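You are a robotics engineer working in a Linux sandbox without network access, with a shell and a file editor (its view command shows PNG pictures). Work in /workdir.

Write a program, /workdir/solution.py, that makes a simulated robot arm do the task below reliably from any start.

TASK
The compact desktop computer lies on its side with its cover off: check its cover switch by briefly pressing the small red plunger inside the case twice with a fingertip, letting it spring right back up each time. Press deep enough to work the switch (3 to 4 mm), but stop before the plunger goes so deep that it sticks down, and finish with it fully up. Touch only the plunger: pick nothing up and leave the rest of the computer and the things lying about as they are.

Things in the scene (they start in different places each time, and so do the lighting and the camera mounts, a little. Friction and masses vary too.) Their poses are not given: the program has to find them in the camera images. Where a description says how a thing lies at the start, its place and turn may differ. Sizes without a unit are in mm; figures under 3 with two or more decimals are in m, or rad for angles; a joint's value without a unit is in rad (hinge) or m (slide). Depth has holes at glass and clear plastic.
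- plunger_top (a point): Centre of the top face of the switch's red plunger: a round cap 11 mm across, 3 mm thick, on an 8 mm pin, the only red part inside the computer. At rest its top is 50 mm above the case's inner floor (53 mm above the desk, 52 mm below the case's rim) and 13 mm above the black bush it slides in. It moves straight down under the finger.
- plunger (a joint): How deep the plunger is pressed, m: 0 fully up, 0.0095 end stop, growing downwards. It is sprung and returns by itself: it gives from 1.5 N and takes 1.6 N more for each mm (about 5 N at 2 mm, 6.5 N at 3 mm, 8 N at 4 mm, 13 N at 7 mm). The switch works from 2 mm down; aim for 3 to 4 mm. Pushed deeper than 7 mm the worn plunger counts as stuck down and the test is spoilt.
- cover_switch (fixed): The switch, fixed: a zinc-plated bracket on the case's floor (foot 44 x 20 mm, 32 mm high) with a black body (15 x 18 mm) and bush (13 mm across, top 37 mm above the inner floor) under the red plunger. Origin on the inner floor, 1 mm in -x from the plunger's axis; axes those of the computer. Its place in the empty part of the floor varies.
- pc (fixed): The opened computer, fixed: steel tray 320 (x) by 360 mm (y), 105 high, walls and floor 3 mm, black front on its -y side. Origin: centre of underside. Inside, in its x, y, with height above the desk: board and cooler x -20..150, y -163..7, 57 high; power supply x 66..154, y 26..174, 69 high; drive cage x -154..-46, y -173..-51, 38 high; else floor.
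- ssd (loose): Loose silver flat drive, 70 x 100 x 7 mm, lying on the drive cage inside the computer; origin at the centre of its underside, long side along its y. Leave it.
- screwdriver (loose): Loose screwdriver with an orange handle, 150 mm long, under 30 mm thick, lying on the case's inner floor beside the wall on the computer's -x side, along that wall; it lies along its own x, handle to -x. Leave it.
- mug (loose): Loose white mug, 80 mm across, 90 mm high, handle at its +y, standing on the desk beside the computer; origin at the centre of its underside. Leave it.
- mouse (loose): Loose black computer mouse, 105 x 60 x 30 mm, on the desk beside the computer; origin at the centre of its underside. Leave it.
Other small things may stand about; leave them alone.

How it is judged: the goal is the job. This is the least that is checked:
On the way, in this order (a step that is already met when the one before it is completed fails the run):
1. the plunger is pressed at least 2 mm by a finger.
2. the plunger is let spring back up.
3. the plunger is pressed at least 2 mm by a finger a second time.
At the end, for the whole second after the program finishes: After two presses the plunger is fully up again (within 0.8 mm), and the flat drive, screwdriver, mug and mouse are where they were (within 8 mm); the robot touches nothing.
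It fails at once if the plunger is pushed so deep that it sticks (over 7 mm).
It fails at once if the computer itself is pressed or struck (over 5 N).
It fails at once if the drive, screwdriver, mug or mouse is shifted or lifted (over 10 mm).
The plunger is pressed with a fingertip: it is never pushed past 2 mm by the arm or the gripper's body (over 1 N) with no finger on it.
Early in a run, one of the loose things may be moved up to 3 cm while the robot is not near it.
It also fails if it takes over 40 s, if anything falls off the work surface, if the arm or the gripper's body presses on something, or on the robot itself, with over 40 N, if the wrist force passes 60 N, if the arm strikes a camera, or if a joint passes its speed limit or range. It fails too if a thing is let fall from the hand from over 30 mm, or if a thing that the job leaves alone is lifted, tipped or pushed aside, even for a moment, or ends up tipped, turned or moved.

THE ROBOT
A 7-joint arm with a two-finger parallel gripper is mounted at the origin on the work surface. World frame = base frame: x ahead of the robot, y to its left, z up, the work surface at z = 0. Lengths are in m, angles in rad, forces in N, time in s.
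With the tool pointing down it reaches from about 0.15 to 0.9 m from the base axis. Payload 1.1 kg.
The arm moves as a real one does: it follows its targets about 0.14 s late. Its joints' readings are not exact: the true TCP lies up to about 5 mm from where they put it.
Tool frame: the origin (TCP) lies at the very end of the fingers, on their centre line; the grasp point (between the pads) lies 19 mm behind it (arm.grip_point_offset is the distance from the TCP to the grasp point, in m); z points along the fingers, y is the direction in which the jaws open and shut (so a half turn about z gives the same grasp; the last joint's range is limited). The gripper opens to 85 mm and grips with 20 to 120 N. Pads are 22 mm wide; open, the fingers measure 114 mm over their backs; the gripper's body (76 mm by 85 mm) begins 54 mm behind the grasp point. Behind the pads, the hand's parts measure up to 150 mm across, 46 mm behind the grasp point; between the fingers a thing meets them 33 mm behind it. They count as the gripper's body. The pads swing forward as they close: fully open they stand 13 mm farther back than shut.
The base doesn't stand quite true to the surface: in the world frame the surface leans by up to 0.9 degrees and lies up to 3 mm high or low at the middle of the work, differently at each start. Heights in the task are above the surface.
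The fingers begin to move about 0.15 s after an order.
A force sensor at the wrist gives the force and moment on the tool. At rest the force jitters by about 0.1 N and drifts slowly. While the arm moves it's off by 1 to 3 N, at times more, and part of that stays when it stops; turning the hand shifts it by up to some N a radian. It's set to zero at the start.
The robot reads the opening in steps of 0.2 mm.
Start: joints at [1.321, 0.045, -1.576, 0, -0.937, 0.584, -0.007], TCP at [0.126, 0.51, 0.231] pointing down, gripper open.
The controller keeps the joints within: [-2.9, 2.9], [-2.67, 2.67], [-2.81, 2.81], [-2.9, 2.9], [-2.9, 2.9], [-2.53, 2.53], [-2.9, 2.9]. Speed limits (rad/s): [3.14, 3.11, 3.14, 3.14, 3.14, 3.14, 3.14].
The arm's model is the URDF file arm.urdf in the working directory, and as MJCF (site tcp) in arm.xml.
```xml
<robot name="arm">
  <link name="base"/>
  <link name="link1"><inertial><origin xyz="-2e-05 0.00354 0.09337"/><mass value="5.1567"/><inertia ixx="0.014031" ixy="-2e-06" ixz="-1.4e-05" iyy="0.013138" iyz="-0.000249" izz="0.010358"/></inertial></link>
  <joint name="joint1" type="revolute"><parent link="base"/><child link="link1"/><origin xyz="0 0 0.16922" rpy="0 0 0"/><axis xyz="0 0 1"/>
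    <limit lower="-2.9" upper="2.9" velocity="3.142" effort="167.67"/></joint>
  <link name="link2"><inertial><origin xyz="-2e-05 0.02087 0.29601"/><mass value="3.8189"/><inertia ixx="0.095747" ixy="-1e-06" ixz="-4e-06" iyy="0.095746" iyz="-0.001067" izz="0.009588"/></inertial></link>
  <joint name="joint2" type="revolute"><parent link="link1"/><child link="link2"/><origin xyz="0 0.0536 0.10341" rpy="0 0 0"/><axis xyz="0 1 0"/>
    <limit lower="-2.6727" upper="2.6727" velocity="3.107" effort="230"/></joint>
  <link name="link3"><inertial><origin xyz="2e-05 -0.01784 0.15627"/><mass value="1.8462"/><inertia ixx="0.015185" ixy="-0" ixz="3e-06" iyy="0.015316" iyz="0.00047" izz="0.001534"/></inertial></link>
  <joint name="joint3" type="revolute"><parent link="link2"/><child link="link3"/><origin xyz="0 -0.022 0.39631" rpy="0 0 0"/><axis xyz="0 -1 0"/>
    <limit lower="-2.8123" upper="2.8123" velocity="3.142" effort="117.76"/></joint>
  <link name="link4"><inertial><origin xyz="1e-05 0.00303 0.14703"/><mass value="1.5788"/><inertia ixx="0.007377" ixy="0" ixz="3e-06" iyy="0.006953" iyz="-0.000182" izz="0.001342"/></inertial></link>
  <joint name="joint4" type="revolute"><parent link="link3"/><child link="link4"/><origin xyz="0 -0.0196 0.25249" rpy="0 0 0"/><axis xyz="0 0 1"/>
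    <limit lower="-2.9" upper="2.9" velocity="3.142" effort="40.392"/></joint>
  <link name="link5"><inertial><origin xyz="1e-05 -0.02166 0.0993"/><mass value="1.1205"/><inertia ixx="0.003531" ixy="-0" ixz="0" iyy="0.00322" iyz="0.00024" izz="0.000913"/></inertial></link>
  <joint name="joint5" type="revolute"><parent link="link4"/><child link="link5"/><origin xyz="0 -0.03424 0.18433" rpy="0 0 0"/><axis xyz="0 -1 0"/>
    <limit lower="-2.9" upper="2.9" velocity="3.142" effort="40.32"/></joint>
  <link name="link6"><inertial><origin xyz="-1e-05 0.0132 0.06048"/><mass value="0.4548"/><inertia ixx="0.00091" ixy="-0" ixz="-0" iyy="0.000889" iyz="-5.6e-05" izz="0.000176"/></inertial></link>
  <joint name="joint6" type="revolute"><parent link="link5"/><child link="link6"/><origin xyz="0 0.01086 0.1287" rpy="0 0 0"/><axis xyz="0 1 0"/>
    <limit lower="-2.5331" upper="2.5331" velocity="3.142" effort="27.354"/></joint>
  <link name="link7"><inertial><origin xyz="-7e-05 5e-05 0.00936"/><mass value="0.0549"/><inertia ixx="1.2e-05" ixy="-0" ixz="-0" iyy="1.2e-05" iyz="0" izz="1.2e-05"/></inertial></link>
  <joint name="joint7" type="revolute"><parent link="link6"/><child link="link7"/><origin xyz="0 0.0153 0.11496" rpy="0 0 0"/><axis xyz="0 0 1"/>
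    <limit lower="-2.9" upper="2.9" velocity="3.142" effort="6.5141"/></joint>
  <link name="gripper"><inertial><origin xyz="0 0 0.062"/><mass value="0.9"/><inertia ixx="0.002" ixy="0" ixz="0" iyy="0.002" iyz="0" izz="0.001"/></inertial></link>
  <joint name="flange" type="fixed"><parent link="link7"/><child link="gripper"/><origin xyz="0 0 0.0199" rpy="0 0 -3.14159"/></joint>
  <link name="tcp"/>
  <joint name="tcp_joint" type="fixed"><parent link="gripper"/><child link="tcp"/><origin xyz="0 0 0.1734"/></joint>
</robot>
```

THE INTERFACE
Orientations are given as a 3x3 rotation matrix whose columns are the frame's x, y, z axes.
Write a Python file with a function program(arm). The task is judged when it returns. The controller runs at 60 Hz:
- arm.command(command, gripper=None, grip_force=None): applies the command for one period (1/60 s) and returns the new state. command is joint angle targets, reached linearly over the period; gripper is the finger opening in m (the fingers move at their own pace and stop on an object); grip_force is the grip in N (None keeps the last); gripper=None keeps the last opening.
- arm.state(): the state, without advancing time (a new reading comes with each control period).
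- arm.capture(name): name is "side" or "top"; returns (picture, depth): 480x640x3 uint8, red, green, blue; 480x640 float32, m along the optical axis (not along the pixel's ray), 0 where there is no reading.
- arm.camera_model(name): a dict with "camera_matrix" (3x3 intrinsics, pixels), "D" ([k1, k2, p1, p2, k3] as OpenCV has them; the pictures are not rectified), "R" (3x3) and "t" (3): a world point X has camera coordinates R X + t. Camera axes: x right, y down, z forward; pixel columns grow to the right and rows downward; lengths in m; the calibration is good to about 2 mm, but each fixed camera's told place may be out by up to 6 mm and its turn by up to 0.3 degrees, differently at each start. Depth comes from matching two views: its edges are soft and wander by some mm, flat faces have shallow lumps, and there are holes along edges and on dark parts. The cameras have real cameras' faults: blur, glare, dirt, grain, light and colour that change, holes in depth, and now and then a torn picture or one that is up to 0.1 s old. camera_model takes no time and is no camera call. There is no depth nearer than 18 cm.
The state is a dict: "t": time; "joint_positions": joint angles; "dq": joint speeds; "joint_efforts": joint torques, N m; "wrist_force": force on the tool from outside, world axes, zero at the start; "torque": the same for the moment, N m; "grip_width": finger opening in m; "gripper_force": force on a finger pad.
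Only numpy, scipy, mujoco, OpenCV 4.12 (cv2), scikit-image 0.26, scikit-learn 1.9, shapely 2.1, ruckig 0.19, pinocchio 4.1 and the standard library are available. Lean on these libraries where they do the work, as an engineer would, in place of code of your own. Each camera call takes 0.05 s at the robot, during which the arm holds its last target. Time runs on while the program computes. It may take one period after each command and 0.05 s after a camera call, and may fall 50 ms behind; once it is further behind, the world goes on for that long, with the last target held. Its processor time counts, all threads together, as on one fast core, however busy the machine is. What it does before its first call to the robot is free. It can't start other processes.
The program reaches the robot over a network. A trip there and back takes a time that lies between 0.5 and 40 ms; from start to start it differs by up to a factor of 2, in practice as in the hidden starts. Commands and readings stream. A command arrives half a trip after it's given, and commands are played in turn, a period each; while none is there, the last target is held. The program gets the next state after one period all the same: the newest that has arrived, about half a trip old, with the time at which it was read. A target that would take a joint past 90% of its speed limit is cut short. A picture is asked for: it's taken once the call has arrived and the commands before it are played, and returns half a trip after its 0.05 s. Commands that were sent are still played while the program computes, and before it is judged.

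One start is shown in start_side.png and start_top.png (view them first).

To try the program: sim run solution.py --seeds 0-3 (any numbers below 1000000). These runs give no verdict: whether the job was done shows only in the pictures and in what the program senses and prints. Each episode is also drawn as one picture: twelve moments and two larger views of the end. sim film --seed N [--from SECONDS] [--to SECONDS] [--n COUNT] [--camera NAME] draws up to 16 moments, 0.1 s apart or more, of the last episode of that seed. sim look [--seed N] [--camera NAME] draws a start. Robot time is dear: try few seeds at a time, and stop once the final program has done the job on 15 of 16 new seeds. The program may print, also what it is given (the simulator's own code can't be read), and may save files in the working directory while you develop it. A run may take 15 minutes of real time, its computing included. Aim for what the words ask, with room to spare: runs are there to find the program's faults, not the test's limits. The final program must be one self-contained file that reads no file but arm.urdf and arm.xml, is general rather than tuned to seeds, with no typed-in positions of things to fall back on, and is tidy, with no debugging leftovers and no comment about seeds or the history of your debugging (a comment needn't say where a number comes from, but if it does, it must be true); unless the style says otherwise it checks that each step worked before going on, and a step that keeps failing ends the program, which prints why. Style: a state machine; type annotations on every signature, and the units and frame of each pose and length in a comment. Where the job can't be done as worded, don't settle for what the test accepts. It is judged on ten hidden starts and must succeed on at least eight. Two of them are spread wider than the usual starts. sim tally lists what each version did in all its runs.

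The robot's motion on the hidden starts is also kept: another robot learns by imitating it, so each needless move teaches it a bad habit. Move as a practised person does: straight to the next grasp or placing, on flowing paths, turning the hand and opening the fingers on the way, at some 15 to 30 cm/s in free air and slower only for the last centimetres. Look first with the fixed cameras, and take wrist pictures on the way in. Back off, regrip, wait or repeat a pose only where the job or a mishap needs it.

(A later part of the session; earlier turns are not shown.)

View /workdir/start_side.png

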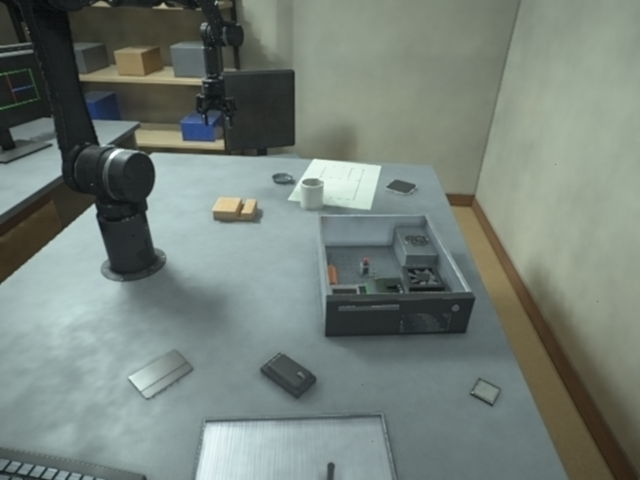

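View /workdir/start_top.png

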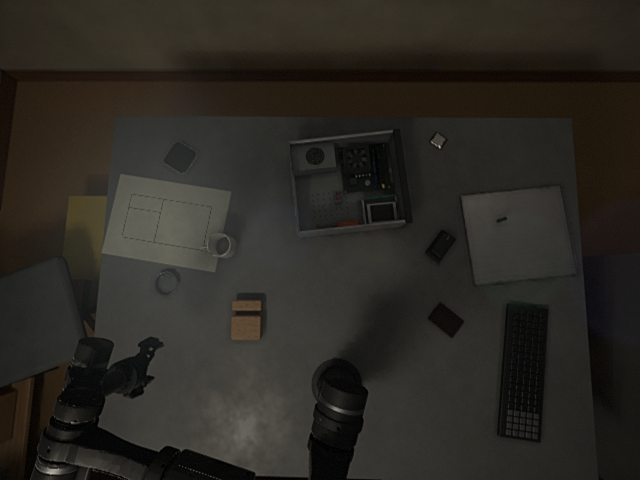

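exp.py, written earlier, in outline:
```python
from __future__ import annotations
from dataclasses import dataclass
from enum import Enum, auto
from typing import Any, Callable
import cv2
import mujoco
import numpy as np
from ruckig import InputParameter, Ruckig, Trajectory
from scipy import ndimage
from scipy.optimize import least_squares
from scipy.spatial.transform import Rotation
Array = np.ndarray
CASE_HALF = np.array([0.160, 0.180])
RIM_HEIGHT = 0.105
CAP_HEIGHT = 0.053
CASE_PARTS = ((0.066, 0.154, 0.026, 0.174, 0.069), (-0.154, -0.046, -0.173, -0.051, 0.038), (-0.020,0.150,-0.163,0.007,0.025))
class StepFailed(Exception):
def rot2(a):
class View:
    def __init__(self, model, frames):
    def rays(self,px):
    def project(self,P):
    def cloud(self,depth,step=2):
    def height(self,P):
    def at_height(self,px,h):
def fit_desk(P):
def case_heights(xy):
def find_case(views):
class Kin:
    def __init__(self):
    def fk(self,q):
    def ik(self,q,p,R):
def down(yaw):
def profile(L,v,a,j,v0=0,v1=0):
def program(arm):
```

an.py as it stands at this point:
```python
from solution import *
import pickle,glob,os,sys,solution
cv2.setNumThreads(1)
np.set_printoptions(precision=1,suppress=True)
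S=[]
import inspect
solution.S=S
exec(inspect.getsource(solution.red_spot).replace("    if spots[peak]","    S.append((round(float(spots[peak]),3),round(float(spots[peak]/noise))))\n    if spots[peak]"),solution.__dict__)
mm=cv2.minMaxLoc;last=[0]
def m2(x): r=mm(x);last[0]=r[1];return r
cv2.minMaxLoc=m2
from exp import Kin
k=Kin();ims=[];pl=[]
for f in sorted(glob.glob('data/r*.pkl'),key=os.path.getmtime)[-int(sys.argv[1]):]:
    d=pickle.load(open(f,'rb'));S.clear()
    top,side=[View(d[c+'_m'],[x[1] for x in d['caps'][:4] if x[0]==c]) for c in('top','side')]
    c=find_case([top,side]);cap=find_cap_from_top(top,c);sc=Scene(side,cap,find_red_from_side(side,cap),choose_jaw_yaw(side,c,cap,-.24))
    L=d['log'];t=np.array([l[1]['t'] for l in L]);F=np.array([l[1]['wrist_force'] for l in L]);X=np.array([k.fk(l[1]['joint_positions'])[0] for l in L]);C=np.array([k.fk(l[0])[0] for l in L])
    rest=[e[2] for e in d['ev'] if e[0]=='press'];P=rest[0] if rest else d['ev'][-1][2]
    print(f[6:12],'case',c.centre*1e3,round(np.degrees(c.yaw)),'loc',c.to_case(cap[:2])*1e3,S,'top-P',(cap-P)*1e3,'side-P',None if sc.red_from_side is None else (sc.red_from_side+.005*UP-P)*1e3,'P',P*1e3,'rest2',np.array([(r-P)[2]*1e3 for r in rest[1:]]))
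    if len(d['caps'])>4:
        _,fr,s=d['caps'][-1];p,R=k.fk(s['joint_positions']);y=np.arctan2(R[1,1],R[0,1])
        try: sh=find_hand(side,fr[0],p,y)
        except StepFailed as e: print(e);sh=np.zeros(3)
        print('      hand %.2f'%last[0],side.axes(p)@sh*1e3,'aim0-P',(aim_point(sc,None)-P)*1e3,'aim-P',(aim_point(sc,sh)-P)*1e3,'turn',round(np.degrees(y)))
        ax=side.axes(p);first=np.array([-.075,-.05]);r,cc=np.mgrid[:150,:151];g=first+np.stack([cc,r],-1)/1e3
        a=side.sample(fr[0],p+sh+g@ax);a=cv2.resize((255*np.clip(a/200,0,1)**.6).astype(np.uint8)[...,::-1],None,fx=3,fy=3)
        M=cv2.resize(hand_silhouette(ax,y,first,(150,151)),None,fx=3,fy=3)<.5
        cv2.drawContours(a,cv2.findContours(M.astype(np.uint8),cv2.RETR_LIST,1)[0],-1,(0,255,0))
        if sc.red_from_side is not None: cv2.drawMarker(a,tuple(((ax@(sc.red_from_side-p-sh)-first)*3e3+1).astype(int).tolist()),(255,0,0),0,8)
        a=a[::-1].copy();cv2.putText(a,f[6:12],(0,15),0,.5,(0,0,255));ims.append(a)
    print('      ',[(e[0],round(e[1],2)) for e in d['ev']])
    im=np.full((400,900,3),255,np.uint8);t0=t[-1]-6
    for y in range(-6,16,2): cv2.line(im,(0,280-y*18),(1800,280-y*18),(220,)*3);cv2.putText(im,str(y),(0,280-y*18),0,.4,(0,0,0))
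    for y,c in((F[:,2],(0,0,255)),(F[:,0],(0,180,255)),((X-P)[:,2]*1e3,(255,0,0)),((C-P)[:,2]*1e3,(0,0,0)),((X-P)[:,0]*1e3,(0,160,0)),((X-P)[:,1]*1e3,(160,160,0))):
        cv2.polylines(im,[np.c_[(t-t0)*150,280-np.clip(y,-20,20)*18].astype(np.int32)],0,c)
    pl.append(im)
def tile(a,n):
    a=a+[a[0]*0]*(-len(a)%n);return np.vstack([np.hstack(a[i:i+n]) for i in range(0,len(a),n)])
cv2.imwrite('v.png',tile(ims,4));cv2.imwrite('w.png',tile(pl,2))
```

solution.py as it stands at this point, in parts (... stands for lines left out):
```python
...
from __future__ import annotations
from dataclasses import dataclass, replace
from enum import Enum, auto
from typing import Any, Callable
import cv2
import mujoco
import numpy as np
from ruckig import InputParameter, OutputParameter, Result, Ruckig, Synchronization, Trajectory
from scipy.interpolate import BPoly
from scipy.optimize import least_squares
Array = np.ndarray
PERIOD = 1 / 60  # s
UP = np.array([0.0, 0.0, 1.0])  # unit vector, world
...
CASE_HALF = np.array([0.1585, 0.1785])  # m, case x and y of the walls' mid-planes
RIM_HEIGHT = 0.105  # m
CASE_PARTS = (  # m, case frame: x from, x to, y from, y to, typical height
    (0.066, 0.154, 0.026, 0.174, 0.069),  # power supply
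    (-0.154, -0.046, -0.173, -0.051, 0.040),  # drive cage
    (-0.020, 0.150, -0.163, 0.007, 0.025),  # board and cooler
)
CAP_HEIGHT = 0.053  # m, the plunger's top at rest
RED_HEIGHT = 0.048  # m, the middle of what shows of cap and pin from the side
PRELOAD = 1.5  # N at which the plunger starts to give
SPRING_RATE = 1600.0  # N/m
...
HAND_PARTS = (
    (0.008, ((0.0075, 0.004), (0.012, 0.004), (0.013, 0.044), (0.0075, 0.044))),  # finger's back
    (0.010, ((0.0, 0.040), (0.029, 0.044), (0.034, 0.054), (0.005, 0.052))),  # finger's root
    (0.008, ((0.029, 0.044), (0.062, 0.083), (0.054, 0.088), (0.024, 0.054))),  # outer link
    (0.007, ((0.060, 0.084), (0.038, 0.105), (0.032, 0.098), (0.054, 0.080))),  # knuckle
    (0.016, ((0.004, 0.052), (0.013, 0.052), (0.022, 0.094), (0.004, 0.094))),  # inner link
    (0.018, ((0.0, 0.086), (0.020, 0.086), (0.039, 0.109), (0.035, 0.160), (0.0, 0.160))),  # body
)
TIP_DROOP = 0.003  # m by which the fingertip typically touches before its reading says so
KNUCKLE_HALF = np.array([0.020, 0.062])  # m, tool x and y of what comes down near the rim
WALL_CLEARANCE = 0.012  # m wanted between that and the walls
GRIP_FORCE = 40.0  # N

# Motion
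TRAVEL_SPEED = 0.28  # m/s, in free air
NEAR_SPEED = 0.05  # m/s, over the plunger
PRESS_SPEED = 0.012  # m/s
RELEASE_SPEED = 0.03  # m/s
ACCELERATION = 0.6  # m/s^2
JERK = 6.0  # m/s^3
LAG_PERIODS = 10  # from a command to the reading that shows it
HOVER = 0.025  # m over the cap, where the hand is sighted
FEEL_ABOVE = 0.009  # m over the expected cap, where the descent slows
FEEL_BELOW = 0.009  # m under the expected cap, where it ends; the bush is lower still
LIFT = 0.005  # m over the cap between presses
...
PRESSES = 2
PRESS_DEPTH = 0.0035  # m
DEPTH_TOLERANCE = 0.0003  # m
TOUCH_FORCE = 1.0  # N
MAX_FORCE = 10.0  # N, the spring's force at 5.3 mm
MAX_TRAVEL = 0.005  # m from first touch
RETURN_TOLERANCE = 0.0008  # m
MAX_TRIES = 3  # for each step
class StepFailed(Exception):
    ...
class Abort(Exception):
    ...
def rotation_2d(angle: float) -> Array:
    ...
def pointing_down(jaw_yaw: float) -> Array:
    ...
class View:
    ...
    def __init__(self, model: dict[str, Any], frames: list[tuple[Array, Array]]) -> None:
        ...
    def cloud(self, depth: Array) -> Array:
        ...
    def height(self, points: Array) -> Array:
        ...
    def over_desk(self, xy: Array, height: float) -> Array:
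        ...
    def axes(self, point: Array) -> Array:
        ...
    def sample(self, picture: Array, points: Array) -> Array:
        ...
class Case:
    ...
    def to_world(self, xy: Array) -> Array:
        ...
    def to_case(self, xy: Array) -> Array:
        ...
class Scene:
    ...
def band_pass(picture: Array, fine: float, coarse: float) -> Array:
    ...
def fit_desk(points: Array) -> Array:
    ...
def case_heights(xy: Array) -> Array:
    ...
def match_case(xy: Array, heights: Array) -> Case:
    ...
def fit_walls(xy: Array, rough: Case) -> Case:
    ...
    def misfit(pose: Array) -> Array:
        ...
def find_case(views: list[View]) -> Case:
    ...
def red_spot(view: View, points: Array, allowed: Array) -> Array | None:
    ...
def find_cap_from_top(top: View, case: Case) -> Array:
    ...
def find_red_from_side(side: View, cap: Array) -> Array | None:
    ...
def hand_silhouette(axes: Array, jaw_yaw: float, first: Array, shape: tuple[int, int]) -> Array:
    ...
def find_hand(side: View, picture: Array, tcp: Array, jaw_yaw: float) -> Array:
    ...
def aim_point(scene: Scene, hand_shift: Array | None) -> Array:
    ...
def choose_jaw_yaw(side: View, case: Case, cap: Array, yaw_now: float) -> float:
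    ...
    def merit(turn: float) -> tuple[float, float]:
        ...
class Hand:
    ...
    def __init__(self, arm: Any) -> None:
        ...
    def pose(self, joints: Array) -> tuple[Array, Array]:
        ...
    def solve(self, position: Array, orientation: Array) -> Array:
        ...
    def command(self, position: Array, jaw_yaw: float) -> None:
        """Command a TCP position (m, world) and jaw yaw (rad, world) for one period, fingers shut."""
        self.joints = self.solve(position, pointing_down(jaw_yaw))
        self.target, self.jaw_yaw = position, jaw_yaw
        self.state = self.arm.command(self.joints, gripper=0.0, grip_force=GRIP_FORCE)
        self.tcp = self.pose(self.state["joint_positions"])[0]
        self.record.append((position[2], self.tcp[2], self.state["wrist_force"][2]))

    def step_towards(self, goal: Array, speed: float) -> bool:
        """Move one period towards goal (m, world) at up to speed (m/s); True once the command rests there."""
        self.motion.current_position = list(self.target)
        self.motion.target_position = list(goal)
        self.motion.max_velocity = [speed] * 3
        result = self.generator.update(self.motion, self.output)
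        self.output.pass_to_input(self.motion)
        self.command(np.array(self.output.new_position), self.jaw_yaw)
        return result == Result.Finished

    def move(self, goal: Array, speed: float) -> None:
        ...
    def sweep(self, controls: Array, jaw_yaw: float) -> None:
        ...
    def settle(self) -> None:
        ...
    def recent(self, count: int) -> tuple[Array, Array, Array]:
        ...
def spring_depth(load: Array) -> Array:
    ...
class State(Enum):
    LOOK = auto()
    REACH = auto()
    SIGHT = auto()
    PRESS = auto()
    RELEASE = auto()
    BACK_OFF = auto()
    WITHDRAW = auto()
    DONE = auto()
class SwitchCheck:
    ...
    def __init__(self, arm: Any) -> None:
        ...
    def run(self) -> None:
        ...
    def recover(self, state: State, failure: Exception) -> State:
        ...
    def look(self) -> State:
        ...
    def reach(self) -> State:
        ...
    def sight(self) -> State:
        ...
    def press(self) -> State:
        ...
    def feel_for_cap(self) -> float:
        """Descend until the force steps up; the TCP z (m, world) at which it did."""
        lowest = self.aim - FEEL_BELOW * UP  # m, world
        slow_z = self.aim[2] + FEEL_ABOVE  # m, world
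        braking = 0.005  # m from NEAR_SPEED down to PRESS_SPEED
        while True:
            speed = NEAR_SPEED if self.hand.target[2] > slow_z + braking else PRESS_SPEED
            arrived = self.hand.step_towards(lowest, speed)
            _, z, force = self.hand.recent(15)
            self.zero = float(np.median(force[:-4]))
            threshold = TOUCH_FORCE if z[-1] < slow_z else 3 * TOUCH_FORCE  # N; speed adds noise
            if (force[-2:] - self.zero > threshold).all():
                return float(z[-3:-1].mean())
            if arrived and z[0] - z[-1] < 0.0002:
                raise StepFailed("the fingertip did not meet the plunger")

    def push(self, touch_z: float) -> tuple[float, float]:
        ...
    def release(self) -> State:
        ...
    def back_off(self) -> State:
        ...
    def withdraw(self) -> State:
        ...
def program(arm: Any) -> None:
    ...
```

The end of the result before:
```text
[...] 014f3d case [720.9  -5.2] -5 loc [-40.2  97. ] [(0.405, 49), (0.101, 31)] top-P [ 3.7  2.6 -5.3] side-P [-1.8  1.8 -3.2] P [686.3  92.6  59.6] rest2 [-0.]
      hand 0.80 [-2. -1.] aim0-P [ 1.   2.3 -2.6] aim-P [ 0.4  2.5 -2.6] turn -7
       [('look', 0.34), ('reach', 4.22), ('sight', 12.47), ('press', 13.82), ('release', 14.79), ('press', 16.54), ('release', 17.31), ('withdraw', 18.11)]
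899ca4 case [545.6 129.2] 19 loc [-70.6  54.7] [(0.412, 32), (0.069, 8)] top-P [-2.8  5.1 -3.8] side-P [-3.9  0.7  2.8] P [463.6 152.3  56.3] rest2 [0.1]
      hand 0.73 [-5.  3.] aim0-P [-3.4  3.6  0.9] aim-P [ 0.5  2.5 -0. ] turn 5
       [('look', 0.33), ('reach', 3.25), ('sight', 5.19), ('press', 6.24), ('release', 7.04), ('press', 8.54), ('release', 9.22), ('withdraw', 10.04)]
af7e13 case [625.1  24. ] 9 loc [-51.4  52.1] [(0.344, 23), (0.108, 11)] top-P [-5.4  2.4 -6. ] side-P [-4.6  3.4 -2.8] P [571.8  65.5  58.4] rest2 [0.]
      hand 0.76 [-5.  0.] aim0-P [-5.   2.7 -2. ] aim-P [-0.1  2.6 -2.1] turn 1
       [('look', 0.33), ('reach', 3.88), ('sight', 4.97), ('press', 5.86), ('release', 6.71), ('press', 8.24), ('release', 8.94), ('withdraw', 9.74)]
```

```bash
cd /workdir; sed -i 's/^MAX_FORCE = 10.0  # N, the spring.s force at 5.3 mm/MAX_FORCE = 9.5  # N, the spring'"'"'s force at 5 mm/' solution.py; cat solution.py wrap.py > dev.py; sim run dev.py --seeds 10-13; python an.py 4
```

View /workdir/v.png

View /workdir/w.png

```text
seed 10: ran (10.79 s, 0.08 s of it while the program computed)
  peaks (forces smoothed over 0.04 s; joint_speed as a share of its limit): {'wrist_N': 7.16, 'joint_speed': 0.25}
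  printed:
    Press 1: 3.4 mm of travel, 6.3 N.
    Press 2: 3.6 mm of travel, 7.1 N.
    Done: pressed twice, and the plunger is back up.
    5378b4
seed 11: ran (9.89 s, 0.09 s of it while the program computed)
  peaks (forces smoothed over 0.04 s; joint_speed as a share of its limit): {'wrist_N': 7.34, 'joint_speed': 0.31}
  printed:
    Press 1: 3.3 mm of travel, 6.5 N.
    Press 2: 3.7 mm of travel, 7.4 N.
    Done: pressed twice, and the plunger is back up.
    0ccf5a
seed 12: ran (10.32 s, 0.08 s of it while the program computed)
  peaks (forces smoothed over 0.04 s; joint_speed as a share of its limit): {'wrist_N': 7.03, 'joint_speed': 0.21}
  printed:
    Press 1: 3.4 mm of travel, 6.2 N.
    Press 2: 3.6 mm of travel, 7.0 N.
    Done: pressed twice, and the plunger is back up.
    3e6625
seed 13: ran (10.31 s, 0.08 s of it while the program computed)
  peaks (forces smoothed over 0.04 s; joint_speed as a share of its limit): {'wrist_N': 7.15, 'joint_speed': 0.21}
  printed:
    Press 1: 3.3 mm of travel, 6.4 N.
    Press 2: 3.6 mm of travel, 7.1 N.
    Done: pressed twice, and the plunger is back up.
    64e0f9
seed 10 drawn, picture: /workdir/pics/film_17_10.png
seed 11 drawn, picture: /workdir/pics/film_17_11.png
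seed 12 drawn, picture: /workdir/pics/film_17_12.png
seed 13 drawn, picture: /workdir/pics/film_17_13.png
4 run
0ccf5a case [498.1  60.7] 9 loc [-72.2  96.9] [(0.223, 22), (0.067, 17)] top-P [-7.9  3.2 -2.2] side-P [-1.8  2.4  2.7] P [420.1 142.4  51.8] rest2 [0.]
      hand 0.78 [-2.  5.] aim0-P [-4.9  3.   3.8] aim-P [-0.  -0.   1.8] turn 8
       [('look', 0.34), ('reach', 3.16), ('sight', 3.23), ('press', 5.38), ('release', 5.99), ('press', 7.09), ('release', 7.66), ('withdraw', 8.57)]
64e0f9 case [645.6 155.4] -16 loc [-68.7 101.3] [(0.256, 13), (0.056, 8)] top-P [ 0.5 -0.9  3. ] side-P [-4.6  3.4  1.7] P [606.8 272.6  56.7] rest2 [-0.]
      hand 0.74 [-5.  2.] aim0-P [-2.1  0.5  1.8] aim-P [-0.  -0.   1.6] turn -2
       [('look', 0.36), ('reach', 3.39), ('sight', 3.46), ('press', 5.58), ('release', 6.34), ('press', 7.47), ('release', 8.09), ('withdraw', 8.99)]
5378b4 case [652.2 -91.2] -7 loc [-54.3  24.7] [(0.441, 44), (0.115, 14)] top-P [-1.4 -1.2 -5.1] side-P [-1.7  8.1  0.7] P [603.  -58.5  56.2] rest2 [-0.]
      hand 0.75 [-3.  7.] aim0-P [-1.6  1.9  0.2] aim-P [ 0.9 -0.  -0.6] turn -1
       [('look', 0.33), ('reach', 4.08), ('sight', 4.14), ('press', 6.12), ('release', 6.86), ('press', 7.97), ('release', 8.57), ('withdraw', 9.47)]
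3e6625 case [664.6  43. ] -26 loc [-54.6  39.6] [(0.314, 36), (0.064, 9)] top-P [-1.4  1.7 -8.1] side-P [-9.2  2.4 -2.9] P [634.6 101.1  58.5] rest2 [0.]
      hand 0.74 [-10.   2.] aim0-P [-5.3  1.9 -2.5] aim-P [-0.  -0.  -3.2] turn -5
       [('look', 0.33), ('reach', 3.77), ('sight', 3.83), ('press', 5.62), ('release', 6.38), ('press', 7.5), ('release', 8.1), ('withdraw', 9.0)]
```

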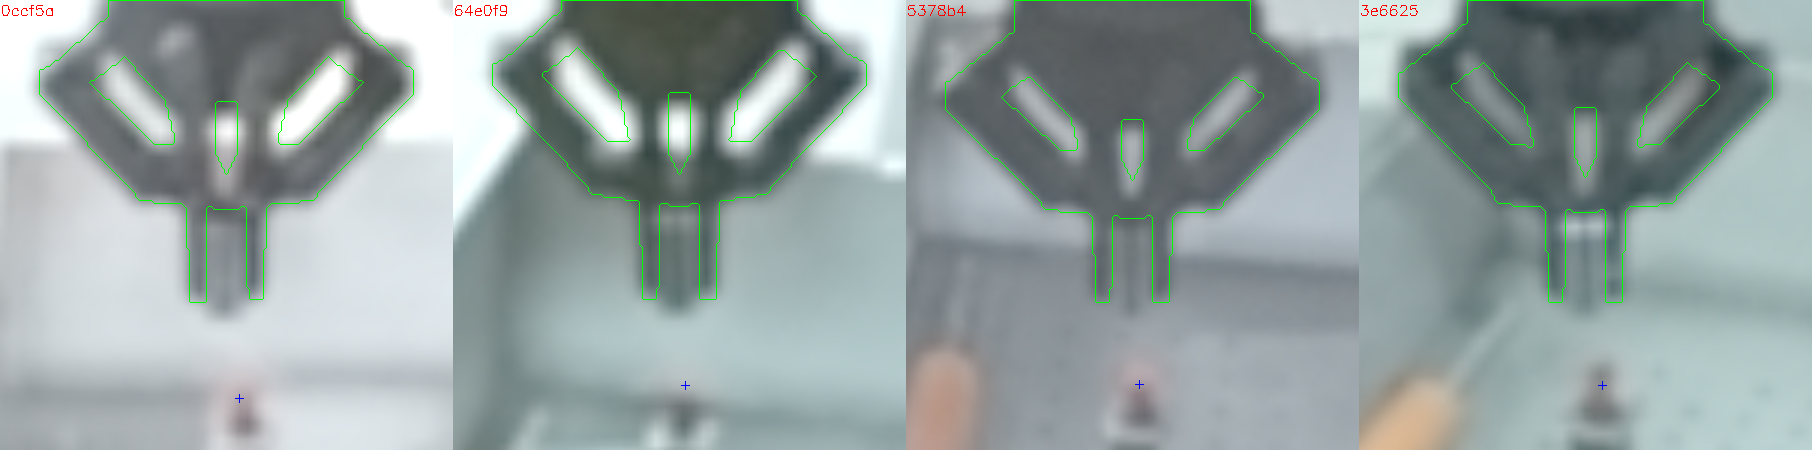

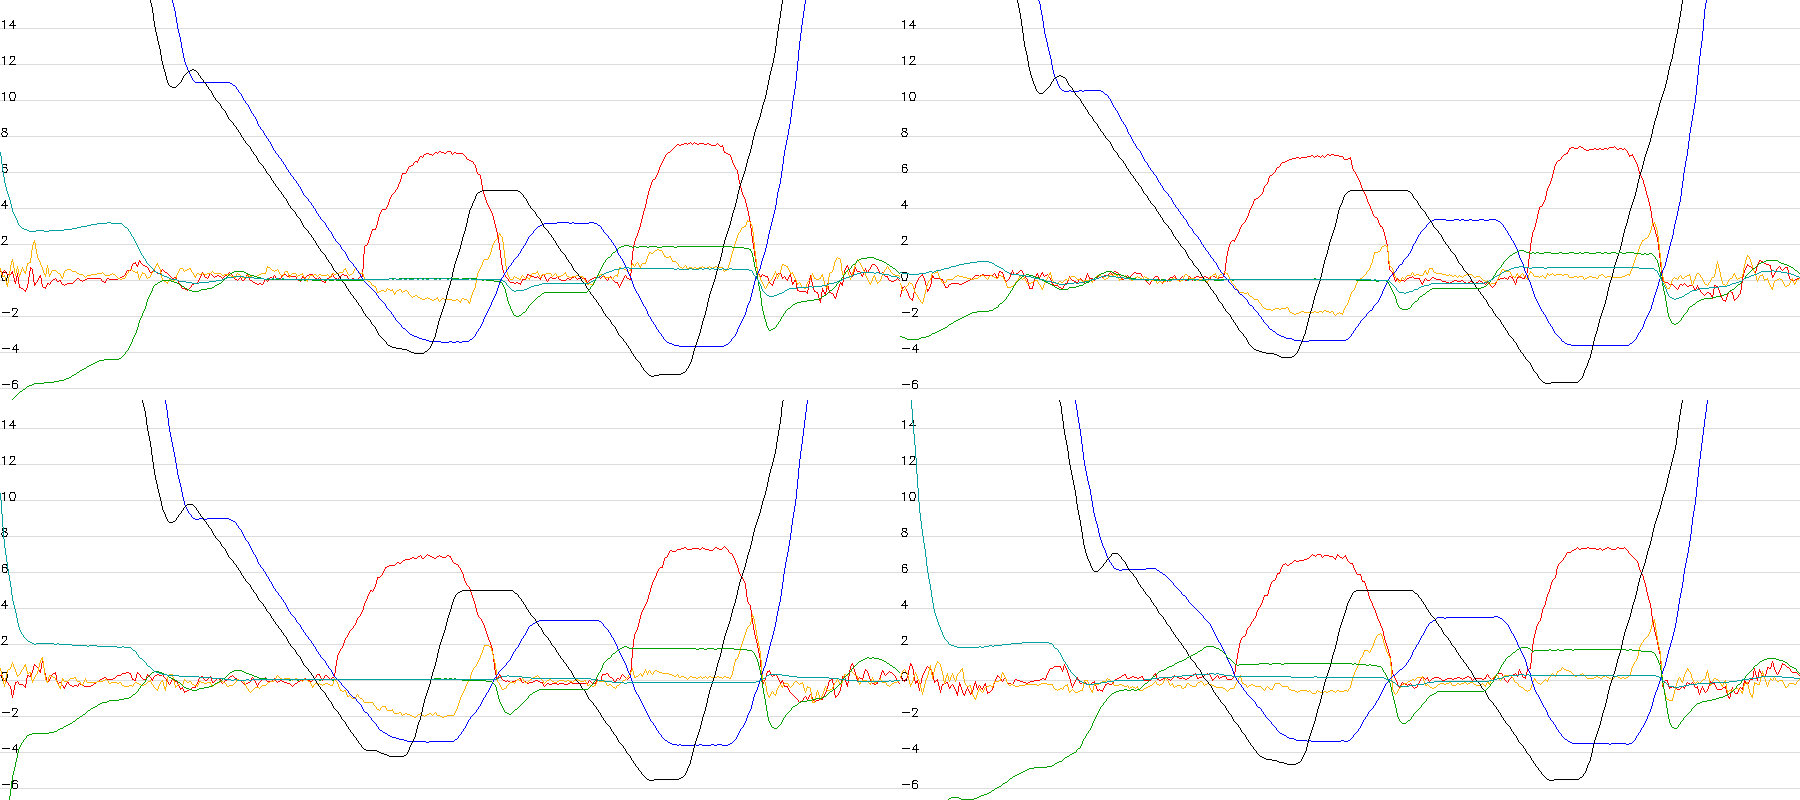

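```bash
cd /workdir; python - <<'E'
s=open('solution.py').read()
def R(a,b):
    global s
    assert s.count(a)==1,a
    s=s.replace(a,b)
def B(a,b,new):
    global s
    i=s.index(a);j=s.index(b,i);s=s[:i]+new+s[j:]
B("    def step_towards","        self.motion.current_position",'''    def step_towards(self, goal: Array, speed: float, end_rate: float = 0.0) -> bool:
        """Move one period towards goal (m, world) at up to speed (m/s); True once the command is there.

        end_rate (m/s, world z) is the velocity with which to arrive.
        """
''')
R("        self.motion.max_velocity = [speed] * 3\n","        self.motion.target_velocity = list(end_rate * UP)\n        self.motion.max_velocity = [speed] * 3\n")
B("        lowest = self.aim - FEEL","            if (force[-2:]",'''        slow_from, lowest = self.aim + FEEL_ABOVE * UP, self.aim - FEEL_BELOW * UP  # m, world
        slow, arrived = self.hand.target[2] < slow_from[2], False
        while True:
            if slow:
                arrived = self.hand.step_towards(lowest, PRESS_SPEED)
            else:
                slow = self.hand.step_towards(slow_from, NEAR_SPEED, -0.99 * PRESS_SPEED)
            _, z, force = self.hand.recent(15)
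            self.zero = float(np.median(force[:-4]))
            threshold = TOUCH_FORCE if z[-1] < slow_from[2] else 3 * TOUCH_FORCE  # N; speed adds noise
''')
R("KNUCKLE_HALF = np.array([0.020, 0.062])","KNUCKLE_HALF = np.array([0.018, 0.055])")
R("WALL_CLEARANCE = 0.012","WALL_CLEARANCE = 0.020")
open('solution.py','w').write(s)
E
cat solution.py wrap.py > dev.py; sim run dev.py --seeds 14-15; python an.py 2
cat > cl.py <<'E'
from solution import *
import pickle,glob
from exp import Kin
k=Kin()
pts=np.array([(x,m*y,-b) for h,o in HAND_PARTS for m in(-1,1) for x in(-h,h) for i in range(len(o)) for y,b in np.linspace(o[i-1],o[i],6)]+[(0,0,0)])
for f in sorted(glob.glob('data/r*.pkl')):
    d=pickle.load(open(f,'rb'))
    c=find_case([View(d[c+'_m'],[x[1] for x in d['caps'][:4] if x[0]==c]) for c in('top','side')])
    m=1;X=[]
    for q,s in d['log']:
        p,R=k.fk(s['joint_positions']);W=pts@R.T+p;o=np.abs(c.to_case(W[:,:2]))-CASE_HALF
        dxy=np.where(o.max(1)<0,-o.max(1),np.linalg.norm(np.maximum(o,0),axis=1));m=min(m,np.hypot(dxy,np.maximum(W[:,2]-.105,0)).min());X.append(p)
    X=np.array(X);print(f,'clear %.0f mm'%(m*1e3),'vmax %.2f'%np.percentile(np.linalg.norm(X[6:]-X[:-6],axis=1)*10,98))
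E
python cl.py
```

View /workdir/w.png

```text
seed 14: ran (10.09 s, 0.08 s of it while the program computed)
  peaks (forces smoothed over 0.04 s; joint_speed as a share of its limit): {'wrist_N': 7.16, 'joint_speed': 0.22}
  printed:
    Press 1: 3.2 mm of travel, 6.4 N.
    Press 2: 3.7 mm of travel, 7.3 N.
    Done: pressed twice, and the plunger is back up.
    1e64a4
seed 15: ran (10.32 s, 0.07 s of it while the program computed)
  peaks (forces smoothed over 0.04 s; joint_speed as a share of its limit): {'wrist_N': 7.34, 'joint_speed': 0.24}
  printed:
    Press 1: 3.3 mm of travel, 6.1 N.
    Press 2: 3.6 mm of travel, 7.0 N.
    Done: pressed twice, and the plunger is back up.
    548275
seed 14 drawn, picture: /workdir/pics/film_19_14.png
seed 15 drawn, picture: /workdir/pics/film_19_15.png
2 run
1e64a4 case [677.5  67.2] 14 loc [-46.9  71.6] [(0.341, 36), (0.117, 26)] top-P [-5.   6.3 -3.4] side-P [-4.7 -4.5 -4.5] P [619.4 118.8  56.6] rest2 [0.1]
      hand 0.72 [-5. -3.] aim0-P [-4.8  2.6 -0.7] aim-P [ 0.  -0.  -1.9] turn -3
       [('look', 0.34), ('reach', 3.69), ('sight', 3.76), ('press', 5.39), ('release', 6.14), ('press', 7.26), ('release', 7.88), ('withdraw', 8.78)]
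548275 case [628.1 -16.7] -7 loc [-52.2  31.6] [(0.234, 28), (0.104, 22)] top-P [-3.1  2.3 -1.4] side-P [-2.6  3.5 -5.6] P [583.3  18.9  53.5] rest2 [-0.1]
      hand 0.71 [-3. -1.] aim0-P [-2.9  2.7  1.3] aim-P [ 0. -0.  0.] turn -1
       [('look', 0.34), ('reach', 3.84), ('sight', 3.91), ('press', 5.69), ('release', 6.39), ('press', 7.51), ('release', 8.11), ('withdraw', 9.01)]
data/r014f3d.pkl clear 63 mm vmax 0.28
data/r0ccf5a.pkl clear 41 mm vmax 0.28
data/r0ee88a.pkl clear 63 mm vmax 0.28
data/r1e64a4.pkl clear 62 mm vmax 0.28
data/r3e6625.pkl clear 56 mm vmax 0.28
data/r5378b4.pkl clear 53 mm vmax 0.28
data/r548275.pkl clear 55 mm vmax 0.28
data/r64e0f9.pkl clear 41 mm vmax 0.28
data/r899ca4.pkl clear 40 mm vmax 0.28
data/rab956e.pkl clear 46 mm vmax 0.28
data/raf7e13.pkl clear 60 mm vmax 0.28
data/rc11f91.pkl clear 38 mm vmax 0.28
```

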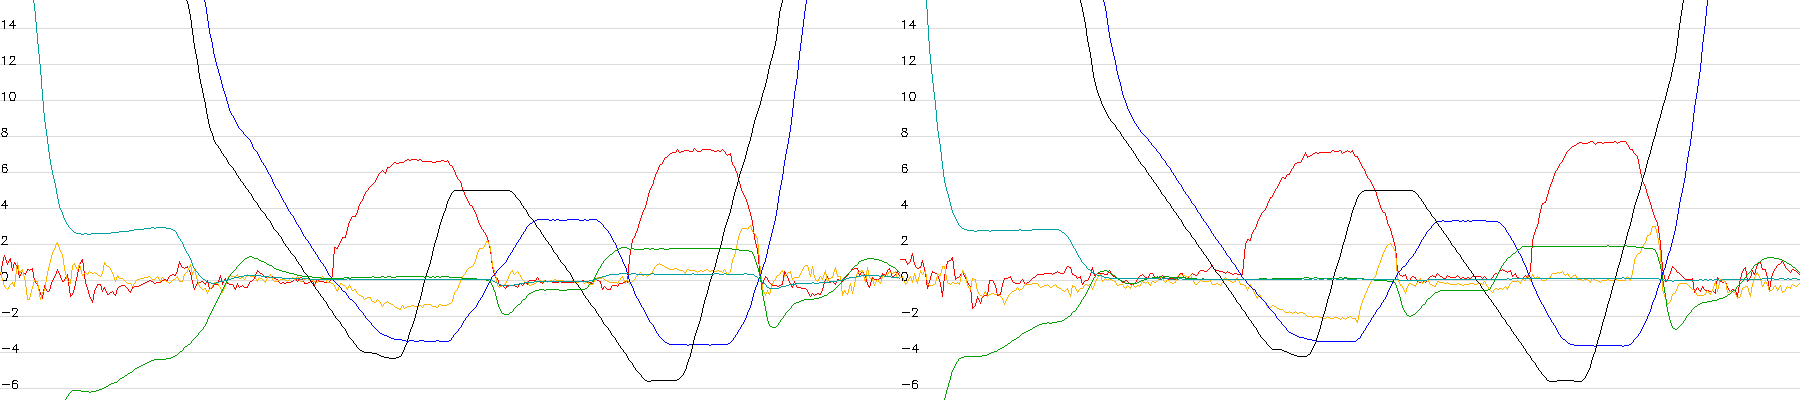

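```bash
cd /workdir; sim run solution.py --seeds 100-107 | grep -v drawn; sed -n '/^class Hand/,$p' solution.py | grep -n "felt\|SERVO\|print"; awk 'length>120' solution.py
```

```text
seed 100: ran (10.27 s)
  peaks (forces smoothed over 0.04 s; joint_speed as a share of its limit): {'wrist_N': 7.27, 'joint_speed': 0.23}
  printed:
    Press 1: 3.2 mm of travel, 6.5 N.
    Press 2: 3.7 mm of travel, 6.9 N.
    Done: pressed twice, and the plunger is back up.
seed 101: ran (9.71 s)
  peaks (forces smoothed over 0.04 s; joint_speed as a share of its limit): {'wrist_N': 7.31, 'joint_speed': 0.26}
  printed:
    Press 1: 3.3 mm of travel, 6.7 N.
    Press 2: 3.8 mm of travel, 7.2 N.
    Done: pressed twice, and the plunger is back up.
seed 102: ran (9.82 s)
  peaks (forces smoothed over 0.04 s; joint_speed as a share of its limit): {'wrist_N': 7.15, 'joint_speed': 0.27}
  printed:
    Press 1: 3.3 mm of travel, 6.4 N.
    Press 2: 3.7 mm of travel, 7.0 N.
    Done: pressed twice, and the plunger is back up.
seed 103: ran (9.97 s)
  peaks (forces smoothed over 0.04 s; joint_speed as a share of its limit): {'wrist_N': 7.41, 'joint_speed': 0.32}
  printed:
    Press 1: 3.3 mm of travel, 6.5 N.
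    Press 2: 3.7 mm of travel, 7.4 N.
    Done: pressed twice, and the plunger is back up.
seed 104: ran (9.63 s)
  peaks (forces smoothed over 0.04 s; joint_speed as a share of its limit): {'wrist_N': 7.11, 'joint_speed': 0.26}
  printed:
    Press 1: 3.3 mm of travel, 6.5 N.
    Press 2: 3.6 mm of travel, 6.9 N.
    Done: pressed twice, and the plunger is back up.
seed 105: ran (9.7 s)
  peaks (forces smoothed over 0.04 s; joint_speed as a share of its limit): {'wrist_N': 7.23, 'joint_speed': 0.26}
  printed:
    Press 1: 3.3 mm of travel, 6.6 N.
    Press 2: 3.7 mm of travel, 7.1 N.
    Done: pressed twice, and the plunger is back up.
seed 106: ran (10.58 s)
  peaks (forces smoothed over 0.04 s; joint_speed as a share of its limit): {'wrist_N': 7.17, 'joint_speed': 0.23}
  printed:
    Press 1: 3.2 mm of travel, 6.7 N.
    Press 2: 3.8 mm of travel, 6.9 N.
    Done: pressed twice, and the plunger is back up.
seed 107: ran (9.77 s)
  peaks (forces smoothed over 0.04 s; joint_speed as a share of its limit): {'wrist_N': 7.26, 'joint_speed': 0.28}
  printed:
    Press 1: 3.2 mm of travel, 6.5 N.
    Press 2: 3.5 mm of travel, 7.1 N.
    Done: pressed twice, and the plunger is back up.
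8 run
149:        print(f"Stopped: {self.problem}" if self.problem else "Done: pressed twice, and the plunger is back up.")
155:            print(f"{state.name}: {failure}; trying again.")
194:                print(f"SIGHT: {failure}; aiming by the two cameras' calibration.")
202:        print(f"Press {self.presses}: {1000 * travel:.1f} mm of travel, {load:.1f} N.")
```

```bash
cd /workdir; sim run solution.py --seeds 108-115; sim tally
```

```text
seed 108: ran (10.39 s)
  peaks (forces smoothed over 0.04 s; joint_speed as a share of its limit): {'wrist_N': 7.24, 'joint_speed': 0.21}
  printed:
    Press 1: 3.3 mm of travel, 6.4 N.
    Press 2: 3.7 mm of travel, 6.9 N.
    Done: pressed twice, and the plunger is back up.
seed 109: ran (9.59 s)
  peaks (forces smoothed over 0.04 s; joint_speed as a share of its limit): {'wrist_N': 7.06, 'joint_speed': 0.28}
  printed:
    Press 1: 3.2 mm of travel, 6.5 N.
    Press 2: 3.7 mm of travel, 6.9 N.
    Done: pressed twice, and the plunger is back up.
seed 110: ran (9.95 s)
  peaks (forces smoothed over 0.04 s; joint_speed as a share of its limit): {'wrist_N': 7.13, 'joint_speed': 0.23}
  printed:
    Press 1: 3.3 mm of travel, 6.6 N.
    Press 2: 3.6 mm of travel, 6.9 N.
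    Done: pressed twice, and the plunger is back up.
seed 111: ran (10.17 s)
  peaks (forces smoothed over 0.04 s; joint_speed as a share of its limit): {'wrist_N': 7.46, 'joint_speed': 0.32}
  printed:
    Press 1: 3.4 mm of travel, 6.5 N.
    Press 2: 3.6 mm of travel, 7.0 N.
    Done: pressed twice, and the plunger is back up.
seed 112: ran (9.77 s)
  peaks (forces smoothed over 0.04 s; joint_speed as a share of its limit): {'wrist_N': 7.39, 'joint_speed': 0.26}
  printed:
    Press 1: 3.3 mm of travel, 6.4 N.
    Press 2: 3.6 mm of travel, 7.2 N.
    Done: pressed twice, and the plunger is back up.
seed 113: ran (9.74 s)
  peaks (forces smoothed over 0.04 s; joint_speed as a share of its limit): {'wrist_N': 7.32, 'joint_speed': 0.28}
  printed:
    Press 1: 3.3 mm of travel, 6.7 N.
    Press 2: 3.6 mm of travel, 7.3 N.
    Done: pressed twice, and the plunger is back up.
seed 114: ran (9.92 s)
  peaks (forces smoothed over 0.04 s; joint_speed as a share of its limit): {'wrist_N': 7.29, 'joint_speed': 0.29}
  printed:
    Press 1: 3.4 mm of travel, 6.6 N.
    Press 2: 3.7 mm of travel, 7.2 N.
    Done: pressed twice, and the plunger is back up.
seed 115: ran (10.52 s)
  peaks (forces smoothed over 0.04 s; joint_speed as a share of its limit): {'wrist_N': 7.22, 'joint_speed': 0.27}
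  printed:
    Press 1: 3.3 mm of travel, 6.5 N.
    Press 2: 3.5 mm of travel, 7.4 N.
    Done: pressed twice, and the plunger is back up.
seed 108 drawn, picture: /workdir/pics/film_35_108.png
seed 109 drawn, picture: /workdir/pics/film_35_109.png
seed 110 drawn, picture: /workdir/pics/film_35_110.png
seed 111 drawn, picture: /workdir/pics/film_35_111.png
seed 112 drawn, picture: /workdir/pics/film_35_112.png
seed 113 drawn, picture: /workdir/pics/film_35_113.png
seed 114 drawn, picture: /workdir/pics/film_35_114.png
seed 115 drawn, picture: /workdir/pics/film_35_115.png
8 run
version 1, cap.py: 4 runs, on seeds 0-3; peak wrist force 0 N, highest fall 0 mm, largest shift of a thing to be left alone 0 mm
version 2, exp.py: 2 runs, on seeds 1-2; peak wrist force 7 N, highest fall 0 mm, largest shift of a thing to be left alone 0 mm
version 3, exp.py: 1 runs, on seeds 3; peak wrist force 7 N, highest fall 0 mm, largest shift of a thing to be left alone 0 mm
version 4, dev.py: 6 runs, on seeds 0-5; peak wrist force 8 N, highest fall 0 mm, largest shift of a thing to be left alone 0 mm
version 5, dev.py: 4 runs, on seeds 10-13; peak wrist force 7 N, highest fall 0 mm, largest shift of a thing to be left alone 0 mm
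version 6, dev.py: 2 runs, on seeds 14-15; peak wrist force 7 N, highest fall 0 mm, largest shift of a thing to be left alone 0 mm
version 7, solution.py as it stands: 16 runs, on seeds 100-115; peak wrist force 8 N, highest fall 0 mm, largest shift of a thing to be left alone 0 mm
```

View /workdir/pics/film_35_111.png

```bash
cd /workdir; mkdir -p dev; mv an.py cap.py cl.py dev.py exp.py motion.py p.py perc.py t.py t2.py v.py wrap.py v.png w.png data dev/; rm -rf __pycache__; ls
```

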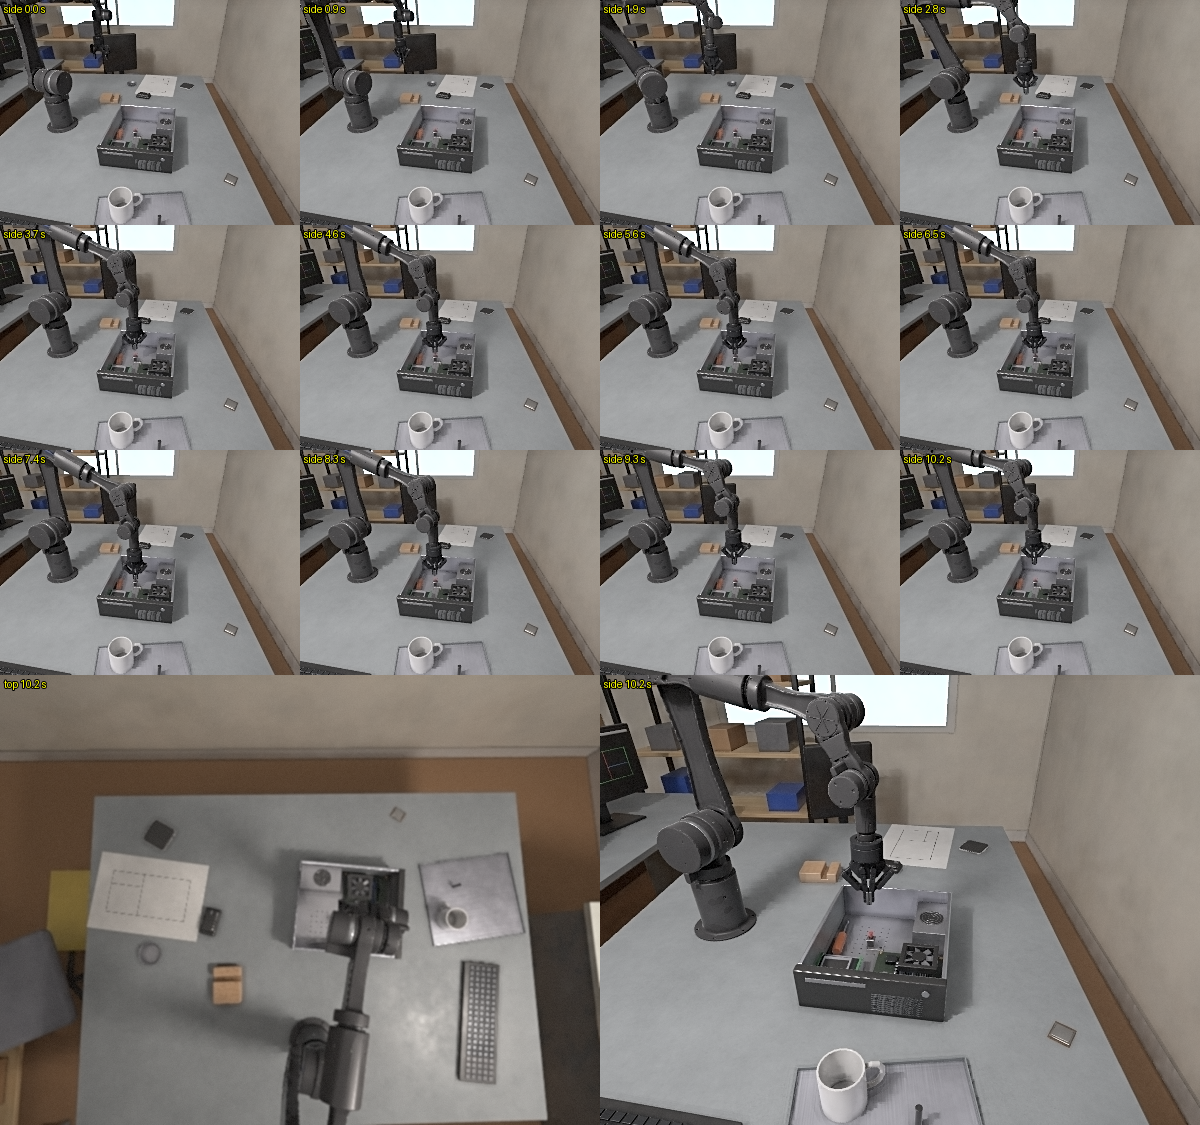

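```text
arm.urdf
arm.xml
dev
pics
solution.py
start_side.png
start_top.png
```

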